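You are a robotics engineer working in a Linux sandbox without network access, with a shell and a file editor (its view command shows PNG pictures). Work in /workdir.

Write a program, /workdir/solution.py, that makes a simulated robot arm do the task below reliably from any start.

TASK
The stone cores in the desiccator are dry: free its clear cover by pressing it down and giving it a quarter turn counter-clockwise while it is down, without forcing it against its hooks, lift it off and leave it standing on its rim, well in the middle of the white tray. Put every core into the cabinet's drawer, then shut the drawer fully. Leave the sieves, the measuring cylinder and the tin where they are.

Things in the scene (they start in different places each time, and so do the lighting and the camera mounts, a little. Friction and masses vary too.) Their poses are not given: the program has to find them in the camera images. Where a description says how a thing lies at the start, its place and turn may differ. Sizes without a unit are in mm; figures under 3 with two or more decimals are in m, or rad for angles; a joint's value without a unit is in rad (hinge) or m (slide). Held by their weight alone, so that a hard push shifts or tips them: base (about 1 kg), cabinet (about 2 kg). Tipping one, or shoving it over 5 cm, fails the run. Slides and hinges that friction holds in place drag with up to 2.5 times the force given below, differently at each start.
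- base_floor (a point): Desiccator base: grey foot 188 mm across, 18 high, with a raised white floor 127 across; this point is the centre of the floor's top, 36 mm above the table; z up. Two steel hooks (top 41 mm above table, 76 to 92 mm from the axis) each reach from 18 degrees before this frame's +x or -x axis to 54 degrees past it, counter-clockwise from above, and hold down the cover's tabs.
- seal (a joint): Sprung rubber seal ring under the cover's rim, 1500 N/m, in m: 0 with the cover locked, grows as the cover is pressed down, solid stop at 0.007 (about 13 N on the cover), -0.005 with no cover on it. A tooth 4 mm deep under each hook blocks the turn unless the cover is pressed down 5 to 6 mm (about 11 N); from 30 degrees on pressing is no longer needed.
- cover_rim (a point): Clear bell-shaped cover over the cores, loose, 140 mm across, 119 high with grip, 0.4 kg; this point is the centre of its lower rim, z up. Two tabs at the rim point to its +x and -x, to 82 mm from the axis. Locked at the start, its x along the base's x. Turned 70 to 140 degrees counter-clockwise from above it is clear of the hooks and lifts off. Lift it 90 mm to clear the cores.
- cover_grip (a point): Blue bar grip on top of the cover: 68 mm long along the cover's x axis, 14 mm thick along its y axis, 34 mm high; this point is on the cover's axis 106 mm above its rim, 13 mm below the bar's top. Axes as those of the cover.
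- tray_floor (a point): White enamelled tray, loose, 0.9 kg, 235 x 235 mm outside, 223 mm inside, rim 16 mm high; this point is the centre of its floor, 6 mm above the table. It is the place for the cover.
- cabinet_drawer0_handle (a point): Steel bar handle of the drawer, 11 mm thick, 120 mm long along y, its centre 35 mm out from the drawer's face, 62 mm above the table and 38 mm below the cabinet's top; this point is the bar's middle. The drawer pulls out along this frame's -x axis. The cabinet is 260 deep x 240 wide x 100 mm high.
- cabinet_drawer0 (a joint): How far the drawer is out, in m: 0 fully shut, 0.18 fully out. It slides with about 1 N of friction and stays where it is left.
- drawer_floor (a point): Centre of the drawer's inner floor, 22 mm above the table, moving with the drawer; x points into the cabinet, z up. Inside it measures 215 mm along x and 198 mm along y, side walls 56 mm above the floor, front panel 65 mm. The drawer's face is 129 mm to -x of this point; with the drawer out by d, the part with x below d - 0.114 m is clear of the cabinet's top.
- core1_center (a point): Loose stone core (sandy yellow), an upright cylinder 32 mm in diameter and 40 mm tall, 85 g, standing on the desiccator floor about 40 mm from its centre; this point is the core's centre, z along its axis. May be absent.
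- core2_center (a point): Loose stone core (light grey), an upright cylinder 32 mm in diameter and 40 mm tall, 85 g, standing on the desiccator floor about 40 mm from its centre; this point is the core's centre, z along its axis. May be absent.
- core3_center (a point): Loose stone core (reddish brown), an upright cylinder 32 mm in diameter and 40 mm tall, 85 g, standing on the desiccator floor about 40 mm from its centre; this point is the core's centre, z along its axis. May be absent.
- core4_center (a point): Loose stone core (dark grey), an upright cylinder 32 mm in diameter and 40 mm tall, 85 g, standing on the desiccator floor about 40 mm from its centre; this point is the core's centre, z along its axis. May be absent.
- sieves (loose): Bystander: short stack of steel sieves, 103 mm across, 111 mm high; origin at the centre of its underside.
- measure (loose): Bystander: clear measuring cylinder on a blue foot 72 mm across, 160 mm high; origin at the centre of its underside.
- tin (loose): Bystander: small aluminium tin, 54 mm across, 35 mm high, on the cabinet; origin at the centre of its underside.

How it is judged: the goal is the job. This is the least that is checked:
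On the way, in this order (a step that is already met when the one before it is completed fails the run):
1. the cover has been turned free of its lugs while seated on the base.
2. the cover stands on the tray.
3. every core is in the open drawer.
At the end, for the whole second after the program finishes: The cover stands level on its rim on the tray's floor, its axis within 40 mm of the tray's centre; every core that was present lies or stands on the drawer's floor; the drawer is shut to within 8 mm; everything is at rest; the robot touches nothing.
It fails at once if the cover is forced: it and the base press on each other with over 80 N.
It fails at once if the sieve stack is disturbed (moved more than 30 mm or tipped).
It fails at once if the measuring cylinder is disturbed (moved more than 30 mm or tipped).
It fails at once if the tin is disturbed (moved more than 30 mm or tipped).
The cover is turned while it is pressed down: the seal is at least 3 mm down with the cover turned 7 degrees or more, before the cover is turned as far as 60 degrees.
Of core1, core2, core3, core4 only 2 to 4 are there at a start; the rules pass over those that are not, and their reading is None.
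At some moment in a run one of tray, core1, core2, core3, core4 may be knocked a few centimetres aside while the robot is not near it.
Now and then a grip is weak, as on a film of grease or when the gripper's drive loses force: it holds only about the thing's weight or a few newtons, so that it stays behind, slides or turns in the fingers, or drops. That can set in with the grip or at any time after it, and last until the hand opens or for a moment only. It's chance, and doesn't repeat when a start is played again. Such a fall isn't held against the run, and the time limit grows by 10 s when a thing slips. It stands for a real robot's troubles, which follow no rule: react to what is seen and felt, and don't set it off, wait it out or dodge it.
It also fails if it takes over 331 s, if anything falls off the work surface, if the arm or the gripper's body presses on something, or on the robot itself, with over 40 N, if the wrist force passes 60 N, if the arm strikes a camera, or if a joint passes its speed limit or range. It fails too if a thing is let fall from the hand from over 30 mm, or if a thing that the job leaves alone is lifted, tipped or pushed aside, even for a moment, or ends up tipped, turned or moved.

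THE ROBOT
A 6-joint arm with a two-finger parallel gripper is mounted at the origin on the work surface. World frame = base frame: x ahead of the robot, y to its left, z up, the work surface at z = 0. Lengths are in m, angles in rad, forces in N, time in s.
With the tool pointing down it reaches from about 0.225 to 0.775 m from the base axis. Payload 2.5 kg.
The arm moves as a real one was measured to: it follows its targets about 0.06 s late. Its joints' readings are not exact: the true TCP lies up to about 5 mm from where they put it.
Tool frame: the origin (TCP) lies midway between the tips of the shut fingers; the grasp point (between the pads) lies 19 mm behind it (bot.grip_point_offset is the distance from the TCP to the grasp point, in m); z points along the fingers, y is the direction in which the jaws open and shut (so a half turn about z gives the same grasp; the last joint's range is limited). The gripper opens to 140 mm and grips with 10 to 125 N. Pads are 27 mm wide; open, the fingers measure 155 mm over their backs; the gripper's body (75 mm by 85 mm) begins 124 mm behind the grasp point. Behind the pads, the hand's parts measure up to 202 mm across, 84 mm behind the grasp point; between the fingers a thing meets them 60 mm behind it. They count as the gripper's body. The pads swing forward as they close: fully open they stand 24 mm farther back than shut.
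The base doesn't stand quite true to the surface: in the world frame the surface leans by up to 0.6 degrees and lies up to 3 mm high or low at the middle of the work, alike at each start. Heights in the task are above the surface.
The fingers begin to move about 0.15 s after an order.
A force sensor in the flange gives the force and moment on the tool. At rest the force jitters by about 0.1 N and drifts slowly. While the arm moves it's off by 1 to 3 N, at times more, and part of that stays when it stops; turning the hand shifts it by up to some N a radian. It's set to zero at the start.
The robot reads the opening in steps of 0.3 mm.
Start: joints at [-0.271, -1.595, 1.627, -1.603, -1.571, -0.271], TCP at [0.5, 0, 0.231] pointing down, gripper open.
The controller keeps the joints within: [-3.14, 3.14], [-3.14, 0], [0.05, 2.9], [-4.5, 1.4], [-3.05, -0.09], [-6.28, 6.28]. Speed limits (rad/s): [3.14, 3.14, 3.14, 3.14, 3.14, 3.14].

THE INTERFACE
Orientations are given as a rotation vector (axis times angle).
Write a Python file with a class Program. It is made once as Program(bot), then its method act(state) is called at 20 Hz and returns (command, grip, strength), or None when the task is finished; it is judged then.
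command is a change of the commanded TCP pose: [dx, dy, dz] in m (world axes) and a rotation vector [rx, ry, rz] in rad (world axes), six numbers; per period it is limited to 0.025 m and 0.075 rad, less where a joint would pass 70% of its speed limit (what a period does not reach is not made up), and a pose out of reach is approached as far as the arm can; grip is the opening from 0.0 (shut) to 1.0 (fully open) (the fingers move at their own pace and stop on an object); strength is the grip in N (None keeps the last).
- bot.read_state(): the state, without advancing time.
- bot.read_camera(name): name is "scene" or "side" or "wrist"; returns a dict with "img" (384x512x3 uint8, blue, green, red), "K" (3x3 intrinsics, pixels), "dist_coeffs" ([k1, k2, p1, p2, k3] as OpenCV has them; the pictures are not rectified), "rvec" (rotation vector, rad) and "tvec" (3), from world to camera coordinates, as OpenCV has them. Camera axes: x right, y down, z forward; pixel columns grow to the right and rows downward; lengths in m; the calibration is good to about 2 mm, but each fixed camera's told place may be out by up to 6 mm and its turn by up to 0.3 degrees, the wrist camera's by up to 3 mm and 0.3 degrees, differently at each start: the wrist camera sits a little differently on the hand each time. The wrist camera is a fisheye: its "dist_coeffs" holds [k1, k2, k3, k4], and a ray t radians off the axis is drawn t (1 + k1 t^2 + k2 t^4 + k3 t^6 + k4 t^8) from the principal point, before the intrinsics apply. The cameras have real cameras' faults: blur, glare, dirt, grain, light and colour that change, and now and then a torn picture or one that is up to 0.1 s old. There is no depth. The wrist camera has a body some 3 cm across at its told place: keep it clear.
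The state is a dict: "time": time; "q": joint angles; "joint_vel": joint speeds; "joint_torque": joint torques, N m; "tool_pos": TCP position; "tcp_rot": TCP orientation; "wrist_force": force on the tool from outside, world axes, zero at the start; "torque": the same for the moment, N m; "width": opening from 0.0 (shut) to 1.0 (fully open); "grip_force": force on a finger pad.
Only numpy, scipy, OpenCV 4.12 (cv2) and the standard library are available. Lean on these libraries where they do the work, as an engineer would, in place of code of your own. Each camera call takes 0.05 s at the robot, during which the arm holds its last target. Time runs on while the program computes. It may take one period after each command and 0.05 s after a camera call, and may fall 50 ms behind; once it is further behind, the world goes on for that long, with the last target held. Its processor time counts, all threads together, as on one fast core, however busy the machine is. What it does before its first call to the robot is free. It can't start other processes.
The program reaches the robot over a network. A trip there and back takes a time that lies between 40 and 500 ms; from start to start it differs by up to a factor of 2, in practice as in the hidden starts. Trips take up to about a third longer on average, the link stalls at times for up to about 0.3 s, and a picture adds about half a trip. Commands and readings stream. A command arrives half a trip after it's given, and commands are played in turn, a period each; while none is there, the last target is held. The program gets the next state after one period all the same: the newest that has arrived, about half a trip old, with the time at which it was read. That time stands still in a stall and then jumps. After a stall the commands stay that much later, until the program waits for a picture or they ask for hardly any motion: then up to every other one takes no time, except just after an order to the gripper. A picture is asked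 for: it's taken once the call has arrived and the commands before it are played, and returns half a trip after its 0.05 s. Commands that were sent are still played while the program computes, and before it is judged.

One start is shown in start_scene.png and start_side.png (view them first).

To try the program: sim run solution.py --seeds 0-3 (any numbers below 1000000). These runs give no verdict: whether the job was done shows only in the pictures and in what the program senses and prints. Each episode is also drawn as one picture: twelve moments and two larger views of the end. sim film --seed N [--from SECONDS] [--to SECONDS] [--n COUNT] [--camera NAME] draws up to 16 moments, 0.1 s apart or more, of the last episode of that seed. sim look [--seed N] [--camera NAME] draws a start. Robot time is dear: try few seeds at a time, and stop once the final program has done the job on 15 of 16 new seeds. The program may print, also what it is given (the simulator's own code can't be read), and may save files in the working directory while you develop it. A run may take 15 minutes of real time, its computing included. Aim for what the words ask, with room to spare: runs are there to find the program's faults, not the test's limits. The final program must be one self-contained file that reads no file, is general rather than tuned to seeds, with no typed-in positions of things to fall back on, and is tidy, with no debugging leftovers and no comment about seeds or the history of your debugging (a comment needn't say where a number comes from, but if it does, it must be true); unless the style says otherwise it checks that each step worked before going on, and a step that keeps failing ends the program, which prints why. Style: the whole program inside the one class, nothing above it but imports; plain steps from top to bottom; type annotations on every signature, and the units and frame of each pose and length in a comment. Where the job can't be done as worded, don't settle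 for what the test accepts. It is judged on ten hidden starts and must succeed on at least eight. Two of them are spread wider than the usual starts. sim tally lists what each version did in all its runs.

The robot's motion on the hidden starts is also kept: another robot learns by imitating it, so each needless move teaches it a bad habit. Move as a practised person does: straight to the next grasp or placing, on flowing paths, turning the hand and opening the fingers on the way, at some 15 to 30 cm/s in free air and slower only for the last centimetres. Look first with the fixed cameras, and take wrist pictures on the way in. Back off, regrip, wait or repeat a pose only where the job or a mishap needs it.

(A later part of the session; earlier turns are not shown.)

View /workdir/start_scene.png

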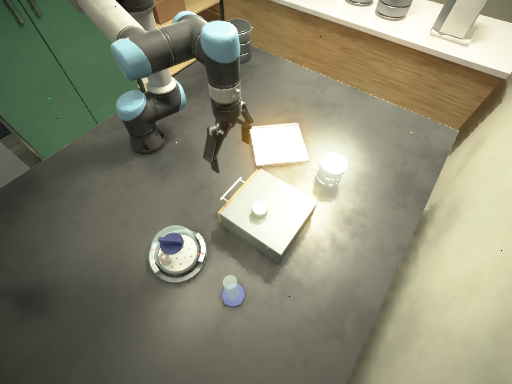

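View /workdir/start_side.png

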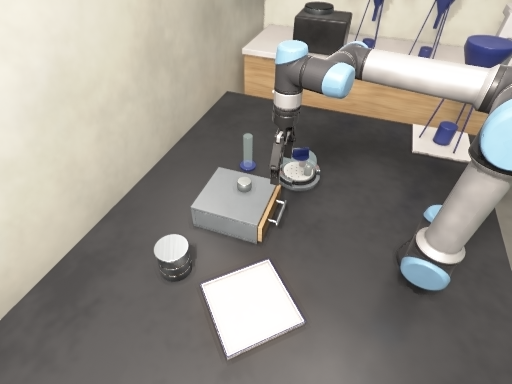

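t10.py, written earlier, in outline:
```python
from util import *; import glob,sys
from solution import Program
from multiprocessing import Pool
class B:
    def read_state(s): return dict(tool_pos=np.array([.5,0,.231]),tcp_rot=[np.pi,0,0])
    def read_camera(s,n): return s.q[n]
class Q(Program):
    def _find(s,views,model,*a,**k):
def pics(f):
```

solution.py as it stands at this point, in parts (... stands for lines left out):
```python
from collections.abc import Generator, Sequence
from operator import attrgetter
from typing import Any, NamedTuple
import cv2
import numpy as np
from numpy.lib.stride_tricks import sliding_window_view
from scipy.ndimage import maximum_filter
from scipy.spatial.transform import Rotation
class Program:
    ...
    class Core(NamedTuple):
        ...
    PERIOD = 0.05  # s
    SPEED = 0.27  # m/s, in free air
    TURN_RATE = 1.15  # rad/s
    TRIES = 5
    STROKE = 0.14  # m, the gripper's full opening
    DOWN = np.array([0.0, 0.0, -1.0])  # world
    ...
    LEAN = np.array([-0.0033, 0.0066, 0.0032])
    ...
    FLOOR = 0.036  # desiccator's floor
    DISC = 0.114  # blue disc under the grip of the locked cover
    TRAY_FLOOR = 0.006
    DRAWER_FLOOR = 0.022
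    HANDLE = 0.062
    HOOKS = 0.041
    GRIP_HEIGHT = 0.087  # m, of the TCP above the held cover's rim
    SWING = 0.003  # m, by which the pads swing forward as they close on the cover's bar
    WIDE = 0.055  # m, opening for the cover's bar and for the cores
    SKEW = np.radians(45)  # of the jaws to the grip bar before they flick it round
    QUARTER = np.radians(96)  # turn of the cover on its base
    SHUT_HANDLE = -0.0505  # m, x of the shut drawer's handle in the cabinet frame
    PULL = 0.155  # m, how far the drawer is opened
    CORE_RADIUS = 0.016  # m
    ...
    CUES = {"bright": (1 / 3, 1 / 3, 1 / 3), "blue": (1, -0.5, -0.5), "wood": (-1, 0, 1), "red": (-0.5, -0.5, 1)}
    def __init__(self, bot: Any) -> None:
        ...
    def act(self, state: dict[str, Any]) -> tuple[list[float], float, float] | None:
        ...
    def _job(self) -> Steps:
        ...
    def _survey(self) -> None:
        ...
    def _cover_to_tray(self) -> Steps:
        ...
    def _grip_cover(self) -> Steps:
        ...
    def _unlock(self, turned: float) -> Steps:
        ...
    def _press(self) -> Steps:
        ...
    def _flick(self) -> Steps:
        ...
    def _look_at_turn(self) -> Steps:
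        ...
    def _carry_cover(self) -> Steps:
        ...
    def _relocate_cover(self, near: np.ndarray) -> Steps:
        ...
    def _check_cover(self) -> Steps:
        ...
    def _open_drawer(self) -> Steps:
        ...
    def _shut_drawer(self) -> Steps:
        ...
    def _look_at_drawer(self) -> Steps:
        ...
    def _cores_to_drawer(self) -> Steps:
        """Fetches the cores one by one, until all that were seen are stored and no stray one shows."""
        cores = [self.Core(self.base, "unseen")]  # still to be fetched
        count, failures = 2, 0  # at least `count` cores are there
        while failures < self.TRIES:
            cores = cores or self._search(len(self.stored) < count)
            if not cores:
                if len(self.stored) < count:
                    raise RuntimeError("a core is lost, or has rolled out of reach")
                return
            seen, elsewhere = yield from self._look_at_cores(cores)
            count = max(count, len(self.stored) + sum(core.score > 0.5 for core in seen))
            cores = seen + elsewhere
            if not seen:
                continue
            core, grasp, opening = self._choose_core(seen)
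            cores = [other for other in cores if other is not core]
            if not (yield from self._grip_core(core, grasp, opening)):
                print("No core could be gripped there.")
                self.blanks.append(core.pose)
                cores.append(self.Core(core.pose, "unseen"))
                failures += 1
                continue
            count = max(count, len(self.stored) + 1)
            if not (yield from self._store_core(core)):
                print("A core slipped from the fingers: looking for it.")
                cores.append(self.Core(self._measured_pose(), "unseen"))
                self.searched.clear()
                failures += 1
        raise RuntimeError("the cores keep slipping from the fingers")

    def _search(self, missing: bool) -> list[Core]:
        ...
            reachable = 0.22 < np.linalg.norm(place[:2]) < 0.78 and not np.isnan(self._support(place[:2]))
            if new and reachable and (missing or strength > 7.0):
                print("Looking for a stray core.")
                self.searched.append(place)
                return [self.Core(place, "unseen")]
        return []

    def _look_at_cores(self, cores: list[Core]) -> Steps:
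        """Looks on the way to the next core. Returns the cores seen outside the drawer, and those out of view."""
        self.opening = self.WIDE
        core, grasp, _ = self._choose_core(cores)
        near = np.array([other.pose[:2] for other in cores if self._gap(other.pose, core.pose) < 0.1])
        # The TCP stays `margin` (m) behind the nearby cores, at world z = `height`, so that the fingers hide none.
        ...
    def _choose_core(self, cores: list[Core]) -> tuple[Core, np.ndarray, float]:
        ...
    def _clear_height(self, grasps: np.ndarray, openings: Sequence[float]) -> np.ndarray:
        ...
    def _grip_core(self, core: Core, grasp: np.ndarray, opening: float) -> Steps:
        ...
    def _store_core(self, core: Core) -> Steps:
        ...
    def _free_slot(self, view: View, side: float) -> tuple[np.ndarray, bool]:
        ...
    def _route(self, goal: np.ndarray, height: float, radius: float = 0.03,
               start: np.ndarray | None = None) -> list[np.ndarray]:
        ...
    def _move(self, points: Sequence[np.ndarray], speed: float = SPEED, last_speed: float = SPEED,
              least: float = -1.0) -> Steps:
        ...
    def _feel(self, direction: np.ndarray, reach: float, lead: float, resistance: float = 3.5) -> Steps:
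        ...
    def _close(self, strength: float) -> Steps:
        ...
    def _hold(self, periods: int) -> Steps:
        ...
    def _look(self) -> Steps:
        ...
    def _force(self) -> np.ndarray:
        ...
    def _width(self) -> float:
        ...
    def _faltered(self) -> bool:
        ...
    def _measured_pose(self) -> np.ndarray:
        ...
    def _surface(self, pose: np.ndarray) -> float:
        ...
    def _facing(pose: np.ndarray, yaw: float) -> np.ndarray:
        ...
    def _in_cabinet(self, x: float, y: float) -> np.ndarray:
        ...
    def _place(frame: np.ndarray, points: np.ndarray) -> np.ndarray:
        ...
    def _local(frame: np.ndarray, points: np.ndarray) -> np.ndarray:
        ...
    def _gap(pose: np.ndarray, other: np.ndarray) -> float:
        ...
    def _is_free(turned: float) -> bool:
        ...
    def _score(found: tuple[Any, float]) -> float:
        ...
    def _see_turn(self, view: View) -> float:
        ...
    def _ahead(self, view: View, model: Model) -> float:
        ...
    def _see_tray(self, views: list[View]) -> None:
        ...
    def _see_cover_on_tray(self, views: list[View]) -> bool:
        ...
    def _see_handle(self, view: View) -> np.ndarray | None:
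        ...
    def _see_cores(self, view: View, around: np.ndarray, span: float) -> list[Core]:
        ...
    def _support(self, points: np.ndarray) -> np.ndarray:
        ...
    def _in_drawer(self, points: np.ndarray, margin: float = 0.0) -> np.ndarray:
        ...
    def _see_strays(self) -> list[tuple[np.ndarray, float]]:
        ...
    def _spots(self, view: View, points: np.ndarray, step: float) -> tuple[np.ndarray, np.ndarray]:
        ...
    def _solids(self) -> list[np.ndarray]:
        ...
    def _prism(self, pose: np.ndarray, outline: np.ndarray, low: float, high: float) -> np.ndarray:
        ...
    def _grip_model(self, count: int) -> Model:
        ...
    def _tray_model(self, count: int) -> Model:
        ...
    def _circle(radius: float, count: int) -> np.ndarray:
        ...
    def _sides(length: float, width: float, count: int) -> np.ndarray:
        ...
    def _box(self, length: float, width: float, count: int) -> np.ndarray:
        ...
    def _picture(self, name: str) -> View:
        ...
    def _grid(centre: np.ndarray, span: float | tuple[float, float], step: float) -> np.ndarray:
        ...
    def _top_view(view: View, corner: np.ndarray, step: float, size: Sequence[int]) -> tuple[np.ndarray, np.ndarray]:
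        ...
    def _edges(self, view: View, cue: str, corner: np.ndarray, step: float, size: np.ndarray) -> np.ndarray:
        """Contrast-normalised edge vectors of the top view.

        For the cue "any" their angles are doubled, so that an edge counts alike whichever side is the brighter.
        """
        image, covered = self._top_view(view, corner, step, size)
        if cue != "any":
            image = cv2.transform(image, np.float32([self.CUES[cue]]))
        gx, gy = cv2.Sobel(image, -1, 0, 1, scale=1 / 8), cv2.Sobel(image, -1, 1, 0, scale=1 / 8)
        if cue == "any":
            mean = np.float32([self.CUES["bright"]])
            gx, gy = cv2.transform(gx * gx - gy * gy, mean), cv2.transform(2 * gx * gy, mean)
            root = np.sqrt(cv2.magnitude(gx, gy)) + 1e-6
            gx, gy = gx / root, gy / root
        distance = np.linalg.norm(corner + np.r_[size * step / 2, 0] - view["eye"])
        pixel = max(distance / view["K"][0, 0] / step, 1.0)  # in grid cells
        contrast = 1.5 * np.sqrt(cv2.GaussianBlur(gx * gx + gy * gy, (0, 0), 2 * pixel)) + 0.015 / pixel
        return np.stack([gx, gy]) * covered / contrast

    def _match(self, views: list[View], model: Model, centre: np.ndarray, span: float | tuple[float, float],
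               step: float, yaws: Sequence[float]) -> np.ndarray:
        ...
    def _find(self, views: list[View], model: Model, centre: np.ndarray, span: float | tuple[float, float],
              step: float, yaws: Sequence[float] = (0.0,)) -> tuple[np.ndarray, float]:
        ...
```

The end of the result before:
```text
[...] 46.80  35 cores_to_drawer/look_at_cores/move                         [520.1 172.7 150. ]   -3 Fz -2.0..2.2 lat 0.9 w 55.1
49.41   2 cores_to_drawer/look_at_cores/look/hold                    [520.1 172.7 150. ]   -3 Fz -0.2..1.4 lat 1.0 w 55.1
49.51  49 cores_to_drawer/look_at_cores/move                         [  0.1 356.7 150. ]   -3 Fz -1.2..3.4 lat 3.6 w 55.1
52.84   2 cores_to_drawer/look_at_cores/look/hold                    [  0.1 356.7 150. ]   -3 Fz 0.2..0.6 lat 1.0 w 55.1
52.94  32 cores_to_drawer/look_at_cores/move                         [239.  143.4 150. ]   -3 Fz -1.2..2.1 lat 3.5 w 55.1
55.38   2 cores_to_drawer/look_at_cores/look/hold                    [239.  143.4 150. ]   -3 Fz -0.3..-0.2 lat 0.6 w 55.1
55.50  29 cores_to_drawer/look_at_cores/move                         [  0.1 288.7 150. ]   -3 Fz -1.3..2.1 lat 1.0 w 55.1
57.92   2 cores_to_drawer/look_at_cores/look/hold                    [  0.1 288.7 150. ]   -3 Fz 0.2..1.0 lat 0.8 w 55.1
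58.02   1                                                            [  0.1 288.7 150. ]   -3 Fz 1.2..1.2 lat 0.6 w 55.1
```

```bash
cd /workdir && python3 - <<'E'
import pickle,cv2,numpy as np
d=pickle.load(open('data/r120.pkl','rb'))
w=[(k,p) for k,p in enumerate(d['pics']) if p[0]=='wrist']
print([(k,round(p[4]['time'],1)) for k,p in w])
s=[p[2]['img'] for k,p in w if 18<p[4]['time']<19.5 or 26<p[4]['time']<28]
cv2.imwrite('pics/z.png',np.hstack([cv2.resize(i[60:300,130:400],None,fx=3.5,fy=3.5,interpolation=cv2.INTER_CUBIC) for i in s]))
E
ls *.py; cat util.py | head -30; python3 rep.py 120 t 10.7 12.0 | tail -26;python3 - <<'E'
import pickle,cv2,numpy as np
d=pickle.load(open('/workdir/data/r120.pkl','rb'))
w=[(k,p) for k,p in enumerate(d['pics']) if p[0]=='wrist']
s=[p[2]['img'] for k,p in w if 18<p[4]['time']<19.5 or 26<p[4]['time']<28]
cv2.imwrite('/workdir/pics/y.png',np.hstack([cv2.resize(i[60:300,130:400],None,fx=3.5,fy=3.5,interpolation=cv2.INTER_CUBIC) for i in s]))
E
```

View /workdir/pics/y.png

```text
[(2, 0.8), (3, 2.6), (4, 5.1), (5, 6.7), (6, 10.0), (7, 12.0), (8, 19.0), (9, 22.7), (12, 27.2), (15, 29.8), (18, 32.8), (21, 34.8), (24, 36.8), (27, 39.7), (30, 42.3), (33, 44.6), (36, 47.1), (39, 49.8), (42, 53.2), (45, 55.9), (48, 58.3)]
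cap.py
d1.py
dev.py
devtail.py
drop.py
drop2.py
e1.py
ed.py
ends.py
ex.py
ex2.py
ex3.py
mk.py
mk2.py
rep.py
s2.py
scatter.py
scv.py
show.py
sol_59182.py
solution.py
surv.py
t1.py
t10.py
t11.py
t12.py
t13.py
t14.py
t15.py
t2.py
t3.py
t4.py
t5.py
t6.py
t7.py
t8.py
t9.py
unl.py
util.py
vis.py
import pickle,cv2,numpy as np
from scipy.spatial.transform import Rotation as R
def load(i): return pickle.load(open('data/start_%d.pkl'%i,'rb'))
def proj(c,P):
    P=np.asarray(P,float); sh=P.shape[:-1]; P=P.reshape(-1,1,3)
    if len(c['dist_coeffs'])==4: uv=cv2.fisheye.projectPoints(P,c['rvec'],c['tvec'],c['K'],c['dist_coeffs'])[0]
    else: uv=cv2.projectPoints(P,c['rvec'],c['tvec'],c['K'],c['dist_coeffs'])[0]
    return uv.reshape(*sh,2)
def ortho(c,z,xr=(0.1,1.0),yr=(-.65,.65),res=.0025):
    xs=np.arange(xr[1],xr[0],-res); ys=np.arange(yr[1],yr[0],-res)
    X,Y=np.meshgrid(xs,ys,indexing='ij')
    uv=proj(c,np.stack([X,Y,X*0+z],-1)).astype(np.float32)
    return cv2.remap(c['img'],uv,None,cv2.INTER_CUBIC)
def campos(c):
    return -R.from_rotvec(c['rvec']).inv().apply(c['tvec'])
55.38   2 cores_to_drawer/look_at_cores/look/hold                    [239.  143.4 150. ]   -3 Fz -0.3..-0.2 lat 0.6 w 55.1
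55.50  29 cores_to_drawer/look_at_cores/move                         [  0.1 288.7 150. ]   -3 Fz -1.3..2.1 lat 1.0 w 55.1
57.92   2 cores_to_drawer/look_at_cores/look/hold                    [  0.1 288.7 150. ]   -3 Fz 0.2..1.0 lat 0.8 w 55.1
58.02   1                                                            [  0.1 288.7 150. ]   -3 Fz 1.2..1.2 lat 0.6 w 55.1
_tray/carry_cover/move 10.72 [ 374.  -258.    93.6] 87 [ 373.7 -257.6   98.9] [-0.9 -2.3 -5. ] [-0.   0.4  0. ] 12.1 59.5
_tray/carry_cover/feel 10.77 [ 374.  -258.    93.6] 87 [ 373.7 -257.7   96.4] [-0.9 -1.9 -4.2] [0.2 0.2 0. ] 12.1 59.5
_tray/carry_cover/feel 10.82 [ 374.  -258.    93.3] 87 [ 373.7 -257.7   94.8] [-0.  -2.1 -3.4] [ 0.1 -0.1 -0. ] 12.1 59.5
_tray/carry_cover/feel 10.87 [ 374.  -258.    92.9] 87 [ 373.7 -257.7   93.8] [-1.  -1.1 -3.1] [0.2 0.2 0. ] 12.1 59.5
_tray/carry_cover/feel 10.91 [ 374.  -258.    92.6] 87 [ 373.7 -257.7   93.4] [-1.2 -0.7 -3.6] [ 0.1  0.1 -0. ] 12.1 59.5
_tray/carry_cover/feel 10.97 [ 374.  -258.    92.2] 87 [ 373.8 -257.7   93.3] [-0.7 -0.  -3.9] [0.1 0.2 0. ] 12.1 59.5
_tray/carry_cover/feel 11.01 [ 374.  -258.    91.8] 87 [ 373.8 -257.8   93.3] [-1.1 -0.2 -3.8] [0.1 0.1 0. ] 12.1 59.5
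_tray/carry_cover/feel 11.07 [ 374.  -258.    91.5] 87 [ 373.8 -257.8   93. ] [-1.4 -0.5 -3.3] [0.1 0.2 0.2] 12.1 59.5
_tray/carry_cover/feel 11.12 [ 374.  -258.    91.2] 87 [ 373.8 -257.8   92.7] [-1.2 -0.5 -3.5] [0.2 0.1 0.1] 12.1 59.5
_tray/carry_cover/feel 11.17 [ 374.  -258.    90.8] 87 [ 373.8 -257.8   92.3] [-1.4 -0.3 -3.6] [0.2 0.2 0.1] 12.1 59.5
_tray/carry_cover/feel 11.22 [ 374.  -258.    90.4] 87 [ 373.8 -257.8   91.9] [-1.4 -0.8 -3.7] [0.2 0.2 0. ] 12.1 59.5
_tray/carry_cover/feel 11.26 [ 374.  -258.    90.1] 87 [ 373.8 -257.8   91.6] [-1.4 -0.8 -3.8] [0.2 0.1 0.1] 12.1 59.5
_tray/carry_cover/feel 11.32 [ 374.  -258.    89.7] 87 [ 373.8 -257.8   91.2] [-1.  -0.6 -3.2] [0.1 0.  0.1] 12.1 59.5
_tray/carry_cover/feel 11.37 [ 374.  -258.    89.4] 87 [ 373.8 -257.8   90.9] [-1.2 -0.9 -3.7] [0.2 0.1 0.2] 12.1 59.5
_tray/carry_cover/feel 11.41 [ 374.  -258.    89.1] 87 [ 373.8 -257.8   90.6] [-1.5 -0.7 -3.8] [0.2 0.2 0. ] 12.1 59.5
_tray/carry_cover/feel 11.47 [ 374.  -258.    88.7] 87 [ 373.8 -257.8   90.2] [-1.  -1.  -4.5] [ 0.   0.2 -0. ] 12.1 59.5
_tray/carry_cover/feel 11.51 [ 374.  -258.    88.4] 87 [ 373.8 -257.8   89.9] [-0.9 -0.5 -2.6] [ 0.6 -0.1  0. ] 12.1 59.5
_tray/carry_cover/feel 11.57 [ 374.  -258.    89.7] 87 [ 374.  -257.9   89.7] [-0.3  0.2  1.1] [ 2.9 -0.2 -0.4] 12.1 59.1
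_tray/carry_cover/hold 11.62 [ 374.  -258.    89.7] 87 [ 374.1 -258.    89.5] [-2.5  1.8  9.7] [ 9.6  7.1 -0.1] 12.1 59.9
/carry_cover/look/hold 11.66 [ 374.  -258.    89.7] 87 [ 374.1 -258.1   89.5] [-3.5  2.5 13.3] [11.9 10.2 -0.1] 12.1 60.3
/carry_cover/look/hold 11.72 [ 374.  -258.    89.7] 87 [ 374.3 -258.3   89.4] [-4.4  3.4 19.7] [15.7 14.1  0. ] 12.1 61.1
open_drawer/move 11.77 [ 374.  -258.    89.9] 87 [ 374.3 -258.3   89.5] [-2.1  0.1  9.7] [6.4 6.2 0.1] 12.1 59.9
```

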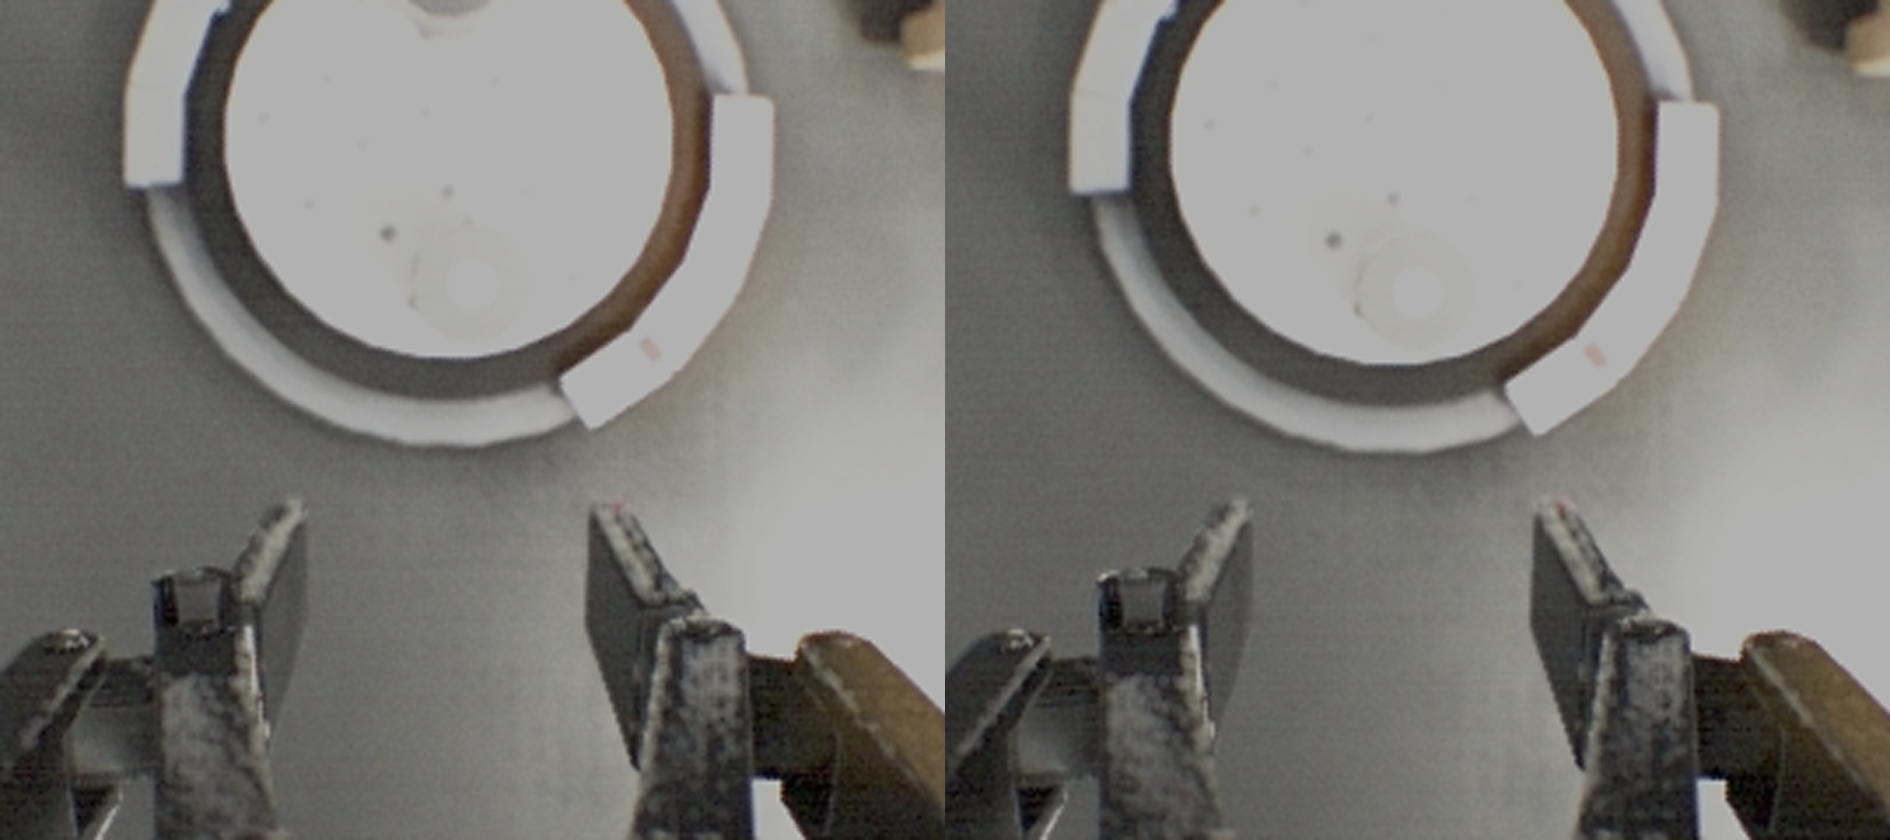

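```bash
cd /workdir && cat > t16.py <<'E'
from t10 import *
def items(f):
    d=pickle.load(open(f,'rb')); b=B(); b.q=pics(f); P=Q(b); P.f=[]; P._survey()
    out=[]
    for k,(n,who,v,pose,st) in enumerate(d['pics']):
        if k<3 or n=='wrist': continue
        b.q[n]=v; out.append((k,n,who,st['time'],P._picture(n)))
    return P,d,b,out
if __name__=='__main__':
    rows=[]
    def crop(v,P,r=40,t=''):
        u=proj(v,P.base[:3]+[0,0,.04]).astype(int); c=cv2.getRectSubPix(v['img'],(2*r,2*r),(float(u[0]),float(u[1])))
        c=cv2.resize(c,(240,240),interpolation=cv2.INTER_CUBIC); cv2.putText(c,t,(3,15),0,.5,(0,255,255)); return c
    P,d,b,o=items('data/r120.pkl')
    rows.append([crop(x[4],P,t='120 %.0f'%x[3]) for x in o[:8]])
    rows.append([crop(p[2],P,110,'w%.0f'%p[4]['time']) for p in d['pics'] if p[0]=='wrist'][7:15])
    r=[]
    for s in (110,3,7,11,30,40,41,42,43,44,45,46,47,48,49,50):
        P,d,b,o=items('data/r%d.pkl'%s); o=[x for x in o if 'stray' in str(x[2])][:2] or o[-2:]
        r+=[crop(x[4],P,t='%d %.0f'%(s,x[3])) for x in o]
    rows+=[r[i:i+8] for i in range(0,32,8)]
    cv2.imwrite('pics/y.png',np.vstack([np.hstack(x) for x in rows]))
E
python3 t16.py; cat devtail.py
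```

View /workdir/pics/y.png

```text

import pickle, time, sys, os
_P = Program
class Program(_P):
    def __init__(s, bot):
        s.log=[]; s.pics=[]; s.finds=[]; s.ev=[]; s.name='data/run_%d.pkl'%time.time_ns(); s.last=None
        print(s.name)
        super().__init__(bot)
    def tag(s):
        g=s.steps; n=[]
        while g is not None and hasattr(g,'gi_code'):
            n.append(g.gi_code.co_name.strip('_')); g=g.gi_yieldfrom
        return '/'.join(n[1:])
    def save(s):
        pickle.dump(dict(log=s.log,pics=s.pics,finds=s.finds,touches=[np.array([s.level])],ev=s.ev),open(s.name,'wb'))
    def act(s, st):
        try: r=super().act(st)
        except Exception:
            s.save(); raise
        s.log.append((s.tag(),s.pose.copy(),s.opening,st))
        if r is not None: r=s.hook(r,st)
        if r is None or np.linalg.norm(st["wrist_force"])>35 or len(s.log)%40==0: s.save()
        return r
    def hook(s,r,st): return r
    def _picture(s,n):
        v=super()._picture(n); s.pics.append((n,sys._getframe(2 if sys._getframe(1).f_code.co_name=='_look' else 1).f_code.co_name,{k:x for k,x in v.items() if k!='log'},s.pose.copy(),s.state)); return v
    def _find(s,views,model,*a,**k):
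        r=super()._find(views,model,*a,**k); s.finds.append((len(s.pics)-1,sys._getframe(1).f_code.co_name,model,r[0].copy(),r[1])); return r
    def _see_turn(s,*a):
        r=super()._see_turn(*a); s.ev.append((s.state['time'],'turn %.0f'%np.degrees(r))); return r
    def _see_cores(s,*a):
        r=super()._see_cores(*a); s.ev.append((s.state['time'],'cores '+','.join('%s%.0f'%(c.posture[0],100*c.score) for c in r)))
        for c in r: s.finds.append((len(s.pics)-1,'core',[(.04,'any',s._circle(.016,24))] if c.posture!='lying' else [(.016,'any',s._box(.04,.032,6))],c.pose,1))
        return r
    def _see_strays(s):
        r=super()._see_strays(); s.ev.append((s.state['time'],'strays '+','.join('(%.2f %.2f)%.1f'%(p[0],p[1],g) for p,g in r))); return r
    def _ahead(s,*a):
        r=super()._ahead(*a); s.ev.append((s.state['time'],'ah %.1f'%(r*1e3)+(' ds %.1f'%(s.disc_seen*1e3) if len(a[1])==1 and hasattr(s,'disc_seen') else ''))); return r
    def _see_cover_on_tray(s,*a):
        r=super()._see_cover_on_tray(*a); s.ev.append((s.state['time'],'ontray %s %.1f'%(r,1e3*np.linalg.norm((s.cover-s.tray)[:2])))); return r
    def _see_handle(s,*a):
        r=super()._see_handle(*a); s.ev.append((s.state['time'],'out %s'%(None if r is None else '%.1f'%(1e3*(s.SHUT_HANDLE-s._local(s.cabinet,r[:2])[0]))))); return r
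```

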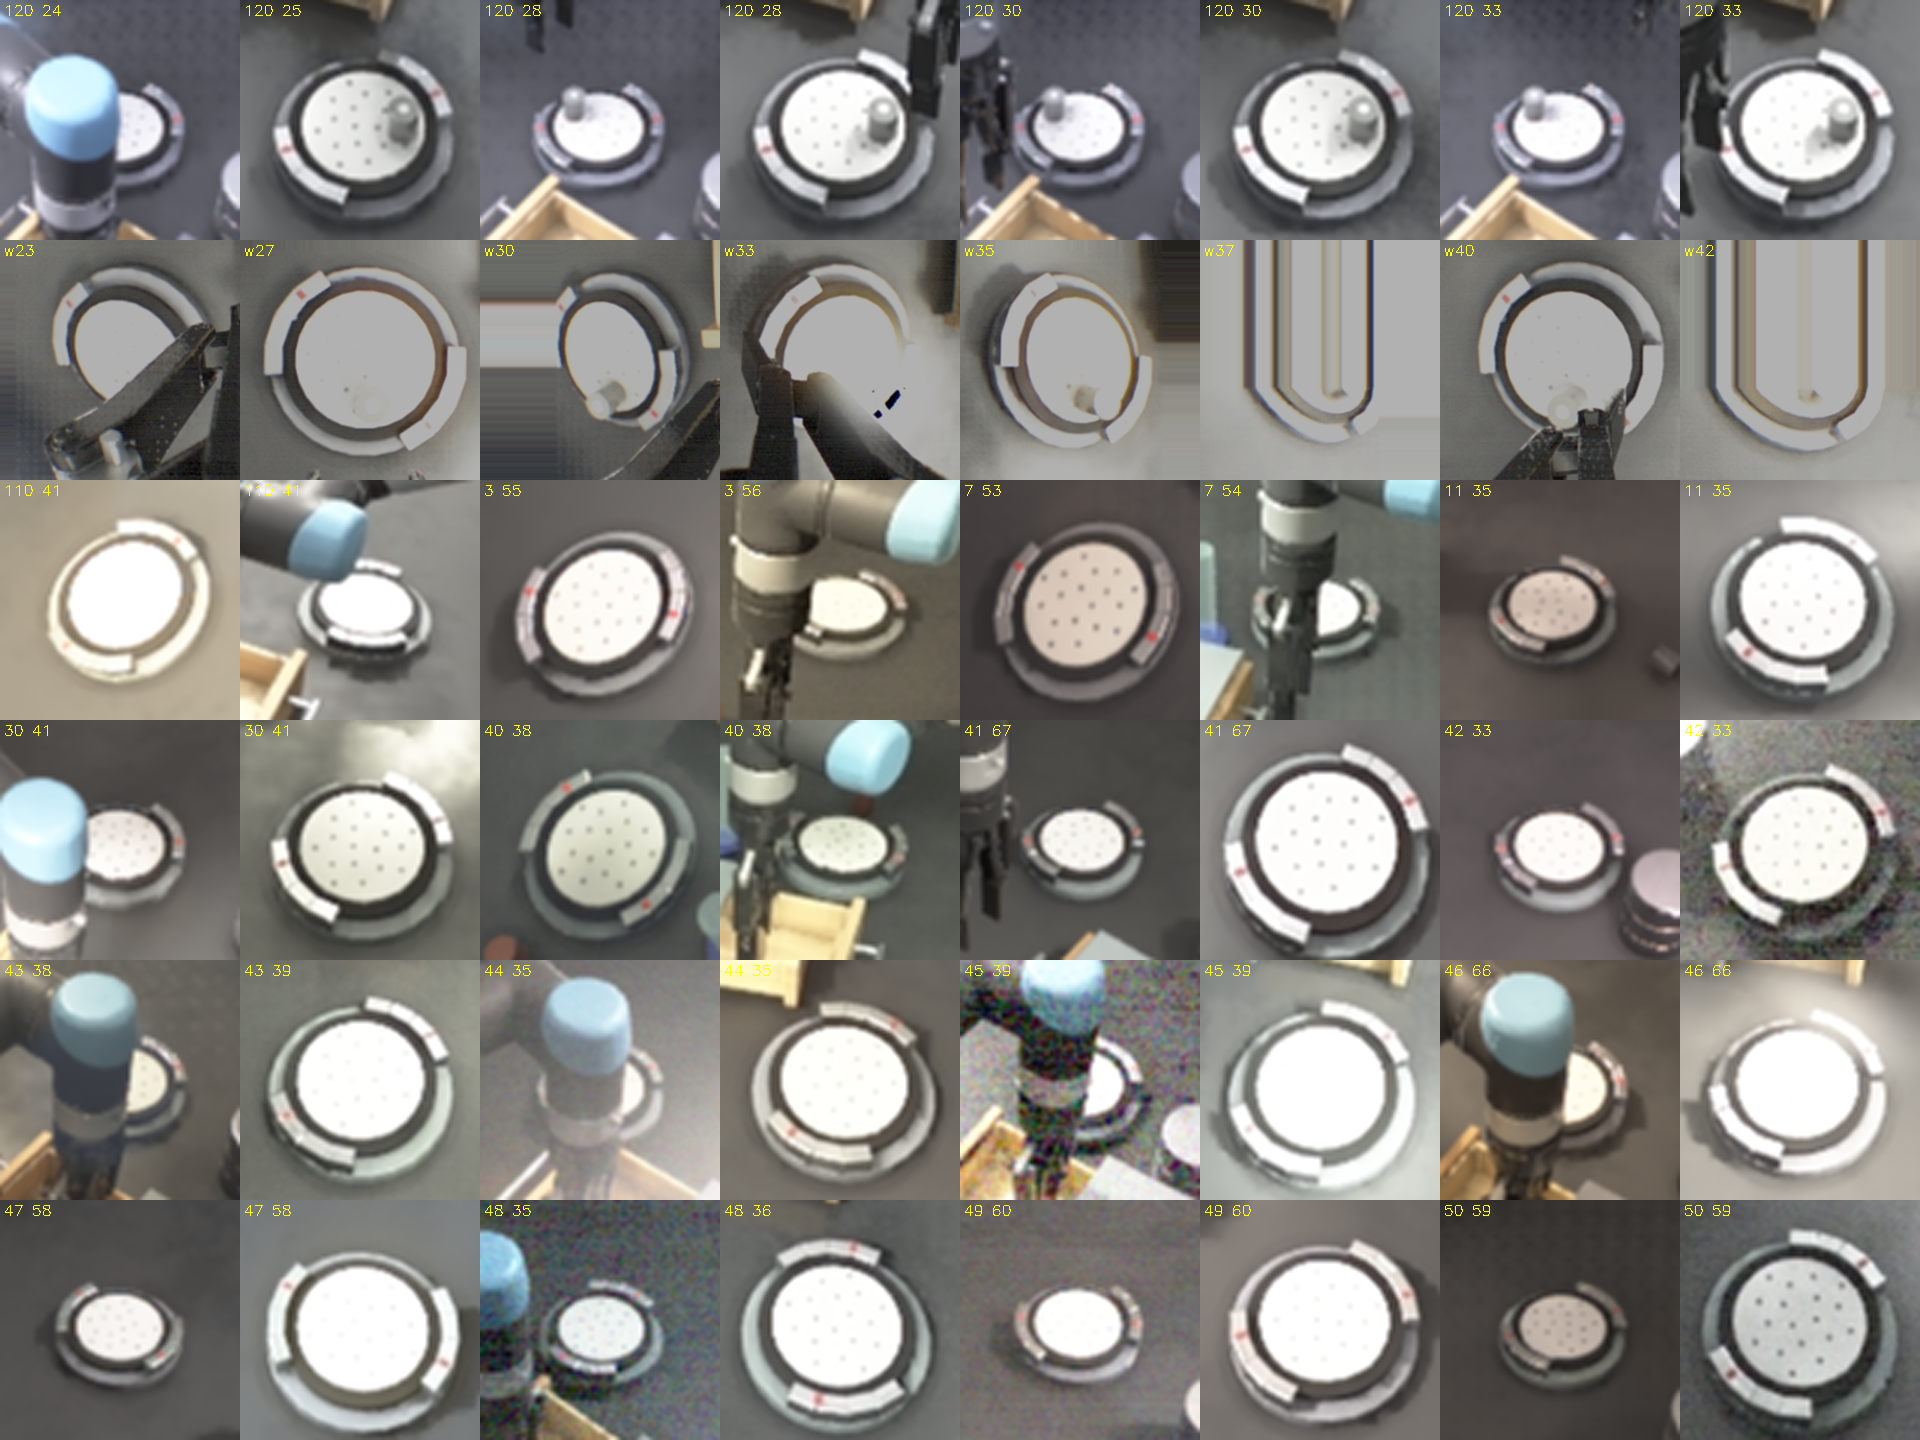

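```bash
cd /workdir && cat > t17.py <<'E'
from t10 import *
import inspect,textwrap,solution
src=textwrap.dedent(inspect.getsource(Program._edges)).replace('0.015 / pixel','self.fl / pixel').replace('View','dict')
ns=dict(solution.__dict__); exec(src,ns); Q._edges=ns['_edges']; Q.fl=.015
def ev(f):
    d=pickle.load(open(f,'rb')); b=B(); b.q=pics(f); P=Q(b); P.f=[]; P._survey(); out=[]
    P.cover=P.tray+0
    for k,(n,who,v,pose,st) in enumerate(d['pics']):
        if n!='wrist' or who!='_look_at_cores' or P._gap(pose,P.base)>.125: continue
        b.q[n]=v; V=P._picture(n); P.pose=pose; P.fl=.015
        P.base,_=P._find([V],[(P.FLOOR,"bright",P._circle(0.0635,40))],P.base,.03,.001); s='%s %d '%(f[5:-4],k)
        for fl in (.015,.004,.001):
            P.fl=fl; s+=' | %-34s'%','.join('%s%.0f%s'%(c.posture[0],100*c.score,'' if P._gap(c.pose,P.base)<.052 else '*') for c in P._see_cores(V,P.base,.125)[:7])
        out.append(s)
    return out
for o in Pool(8).map(ev,['data/r%d.pkl'%s for s in (120,110,1,2,3,4,5,7,8,11,30,32,40,41,42,43,44,45,46,47,48,49,50)]): print('\n'.join(o))
E
python3 t17.py
```

```text
r120 8  | u68                                | u76,u45,u35*,u34*                  | u78,u58,u42*,u39*,u37*,u35*,u33*  
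r120 12  |                                    | u50,u33*,u33*                      | u61,u41*,u37*,u35*,u34*,u33*,l33* 
r120 27  |                                    |                                    | u36*,u34*                         
r120 33  |                                    | u33*                               | u35*,l32*,u32*                    
r120 39  |                                    |                                    | l37*                              
r110 14  | u72,u63                            | u84,u76,u33*                       | u89,u81,u41*,u34*,l34*            
r110 16  | u77                                | u87                                | u90,l33*,l32*                     
r1 8  | u84,u79,u77                        | u89,u87,u85,u33*                   | u91,u90,u87,l36*,u34*,u33*,u33*   
r1 10  | u86,u81                            | u90,u88                            | u91,u91,u39*,l38*,u33*            
r1 12  | u83                                | u90,u33*,u33*                      | u93,u34*,u33*,u33*,l32*           
r2 7  | u74,u74,u69,u39*                   | u85,u82,u81,u43*,l33*              | u89,u86,u84,u44*,l41*,l37*,u36*   
r2 9  | u74,u72,u35*                       | u84,u81,u39*,l35*                  | u88,u84,l44*,u40*,u36*,u33*,l33*  
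r2 11  | u74,u33*                           | u82,u37*                           | u84,l41*,u39*,u37*                
r3 8  | u79,u76,u73,u64                    | u86,u85,u81,u75,u34*               | u89,u88,u83,u78,u35*,u32*         
r3 10  | u82,u75,u67                        | u88,u83,u76                        | u89,u86,u78,l34*,u33*,l33*        
r3 12  | u87,u80                            | u92,u88                            | u94,u90,u33*                      
r3 14  | u78                                | u85,u32*                           | u88,u34*,u32*                     
r4 7  | u87,u81,u36*                       | u92,u86,u39*,u34*,u33,u32*         | u93,u87,u42*,u40*,u35*,u34,u33*   
r4 9  | u90                                | u96,u32                            | u97,u33                           
r5 8  | u95,u87                            | u100,u92,u34*,l33*,u32*            | u102,u94,l42*,l40*,u35*,u33*      
r5 10  | u88                                | u93,u34*,u34*                      | u94,u44*,u38*,u35*,l34*,u33*      
r7 8  | u81,u76,u72,u71                    | u87,u82,u81,u80,u34*,u34           | u88,u86,u83,u82,u37*,u36*,u35*    
r7 10  | u78,u71,u70,u35                    | u83,u78,u78,u38                    | u84,u81,u80,l39*,u39,u34*,u33*    
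r7 12  | u86,u74                            | u91,u82,u33,u32*                   | u92,u84,u34*,u34*,u33,u32*        
r7 14  | u74                                | u82,l32*                           | u84,l41*                          
r8 7  | u93,u76,u74,u34,u33*               | u97,u81,u79,u37,u36*,u32*          | u99,u83,u81,u39,u37*,u36*,u33*    
r8 8  | u92,u81,u76,u68                    | u96,u86,u82,u74,u32*               | u98,u88,u84,u75,l36*,u34*,u33*    
r8 10  | u93,u87,u73                        | u98,u92,u78                        | u99,u93,u79,u32*                  
r8 12  | u87                                | u93                                | u95,u34*,u34*,u33*                
r8 14  | u85                                | u93,u33*,u32*,u32*                 | u95,u42*,u34*,u33*,u33*           
r11 9  | u84,u37*                           | u89,u41*,u34*,u32*                 | u91,u42*,u35*,u33*,u32*           
r11 10  | u89                                | u94,u34*,u34*                      | u96,u35*,u35*                     
r11 14  |                                    |                                    | l32*                              
r30 8  | u82,u75,u70                        | u88,u83,u76,l35*,u33*,l33*,u33*    | u90,u85,u78,l39*,l39*,u34*,u33*   
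r30 10  | u87,u71                            | u92,u78,l35*,u34*                  | u94,u80,l38*,u34*,l34*,u33*,u33*  
r30 12  | u77                                | u83,u34*,u33                       | u85,l35*,u35*,u34,u33*,u32*       
r32 15  | u87,u80,u32*                       | u92,u87,u41*,u35*,u33*             | u94,u89,u47*,u38*,u36*,u34*,u33*  
r32 16  | u90,u82                            | u95,u89,u33,u33*,u32               | u96,u91,u34*,u34*,u33,u33,u33*    
r32 18  | u83                                | u90,u32,u32*                       | u92,u37*,u33*,u33*,u33            
r40 8  | u83,u81,u75,u74,u35*,u32*          | u88,u86,u82,u81,u38*,u35,u34*      | u89,u88,u84,u83,u39*,l38*,l37*    
r40 10  | u79,u74,u33*,u32*                  | u85,u80,u36*,u35*,u33*,u33,u32*    | u87,u82,l39*,u37*,u37*,u35*,u34*  
r40 12  | u77                                | u84,u33,l32*                       | u85,l45*,l35*,u34,u33*,u32*       
r41 14  | u84,u81,u71,u70,u33*               | u90,u87,u78,u78,u35*,u34*,u33      | u91,u89,u81,u80,u36*,u34*,u34     
r41 16  | u88,u81,u76,u36*,u34*              | u94,u89,u84,u39*,u36*,u33,u32*     | u95,u91,u86,u40*,u37*,u36*,l34*   
r41 19  | u83,u74,u32*                       | u91,u82,u34*,u33*,u32              | u93,u84,u34*,u34*,u33,u32         
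r41 21  | u79                                | u87,u32                            | u90,u38*,l34*,u33*                
r42 8  | u77,u71                            | u86,u80,u32,u32*                   | u89,u83,u37*,u35*,u35*,u33,u33*   
r42 10  | u78                                | u88,u33                            | u91,l41*,u40*,u35*,u34*,u34*,u34* 
r43 8  | u89,u77,u71,u35*                   | u94,u85,u81,u37*,u33*,u33*         | u96,u88,u85,u38*,u34*,u34*,u34*   
r43 10  | u86,u73,u34*                       | u93,u82,u36*,u32                   | u95,u85,u37*,u35*,u33,u33*        
r43 12  | u77,u33*                           | u84,u34*,u33*                      | u86,u42*,u35*,u34*,l34*,u34*,u32* 
r44 8  | u84,u81                            | u91,u89,u34*                       | u94,u92,u35*                      
r44 10  | u88                                | u93,u33,u32*                       | u95,u38*,u34,l34*,u33*            
r44 11  | u89,u33*                           | u94,u37*,u32*                      | u96,u38*,u38*,l35*,u32            
r45 8  | u85,u82,u76,u32*                   | u90,u88,u84,u36*,u35*,u33          | u91,u90,u86,u49*,u37*,u34,u32*    
r45 10  | u88,u82,u36*                       | u97,u92,u41*,u36*,u32*             | u99,u95,u46*,u42*,u38*,u34*,l33*  
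r45 12  | u81                                | u90,u35*                           | u93,u47*,l39*,u32                 
r46 8  | u87,u74,u74,u33*                   | u91,u83,u82,u36*                   | u92,u86,u84,u37*,u33*             
r46 10  | u76,u68,u33*                       | u85,u75,u36*,u33*                  | u88,u78,u37*,u37*,u34*,l32*       
r46 12  | u82                                | u89                                | u92,u39*,u34*,u33*                
r47 8  | u84,u81,u75,u71                    | u90,u90,u81,u80,u34*,u34*,u33*     | u92,u92,u84,u81,u35*,u35*,u35*    
r47 10  | u86,u81,u75,u36*                   | u91,u85,u81,u39*,u34*              | u93,u86,u83,u40*,u35*,l34*,u32*   
r47 13  | u86,u77                            | u91,u84,u35*,u33*                  | u93,u86,u39*,u36*,l36*,u32        
r47 15  | u82                                | u88,u35*,u34*                      | u91,u36*,u35*,u33*,u33*           
r48 9  | u78,u76                            | u83,u82,u33*                       | u85,u84,u34*                      
r48 11  | u83                                | u89                                | u91                               
r49 8  | u79,u74,u69,u63,u36                | u85,u80,u80,u74,u39                | u87,u83,u82,u78,u39,u33*          
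r49 10  | u81,u81,u73,u36                    | u89,u87,u81,u38,u34                | u92,u89,u83,u39,u34               
r49 13  | u84,u81,u34*                       | u89,u89,u36*,u33*                  | u91,u91,u36*,u34*,l34*            
r49 15  | u83                                | u90,u32*,u32*                      | u93,u34*,u34*                     
r50 8  | u82,u81,u76,u73,u36                | u87,u85,u83,u80,u38,u36,l35*       | u89,u87,u85,u82,u39,u38,l36*      
r50 10  | u88,u84,u79,u40                    | u94,u91,u84,u41,l35*,u33           | u95,u93,u86,u42,l36*,u34          
r50 13  | u87,u85,u33*,u32                   | u92,u90,l36*,u35*,u34,u33*         | u93,u91,l37*,u36*,u34,l34*,l34*   
r50 15  | u97                                | u102,l34*                          | u103,l35*,l32*,l32*
```

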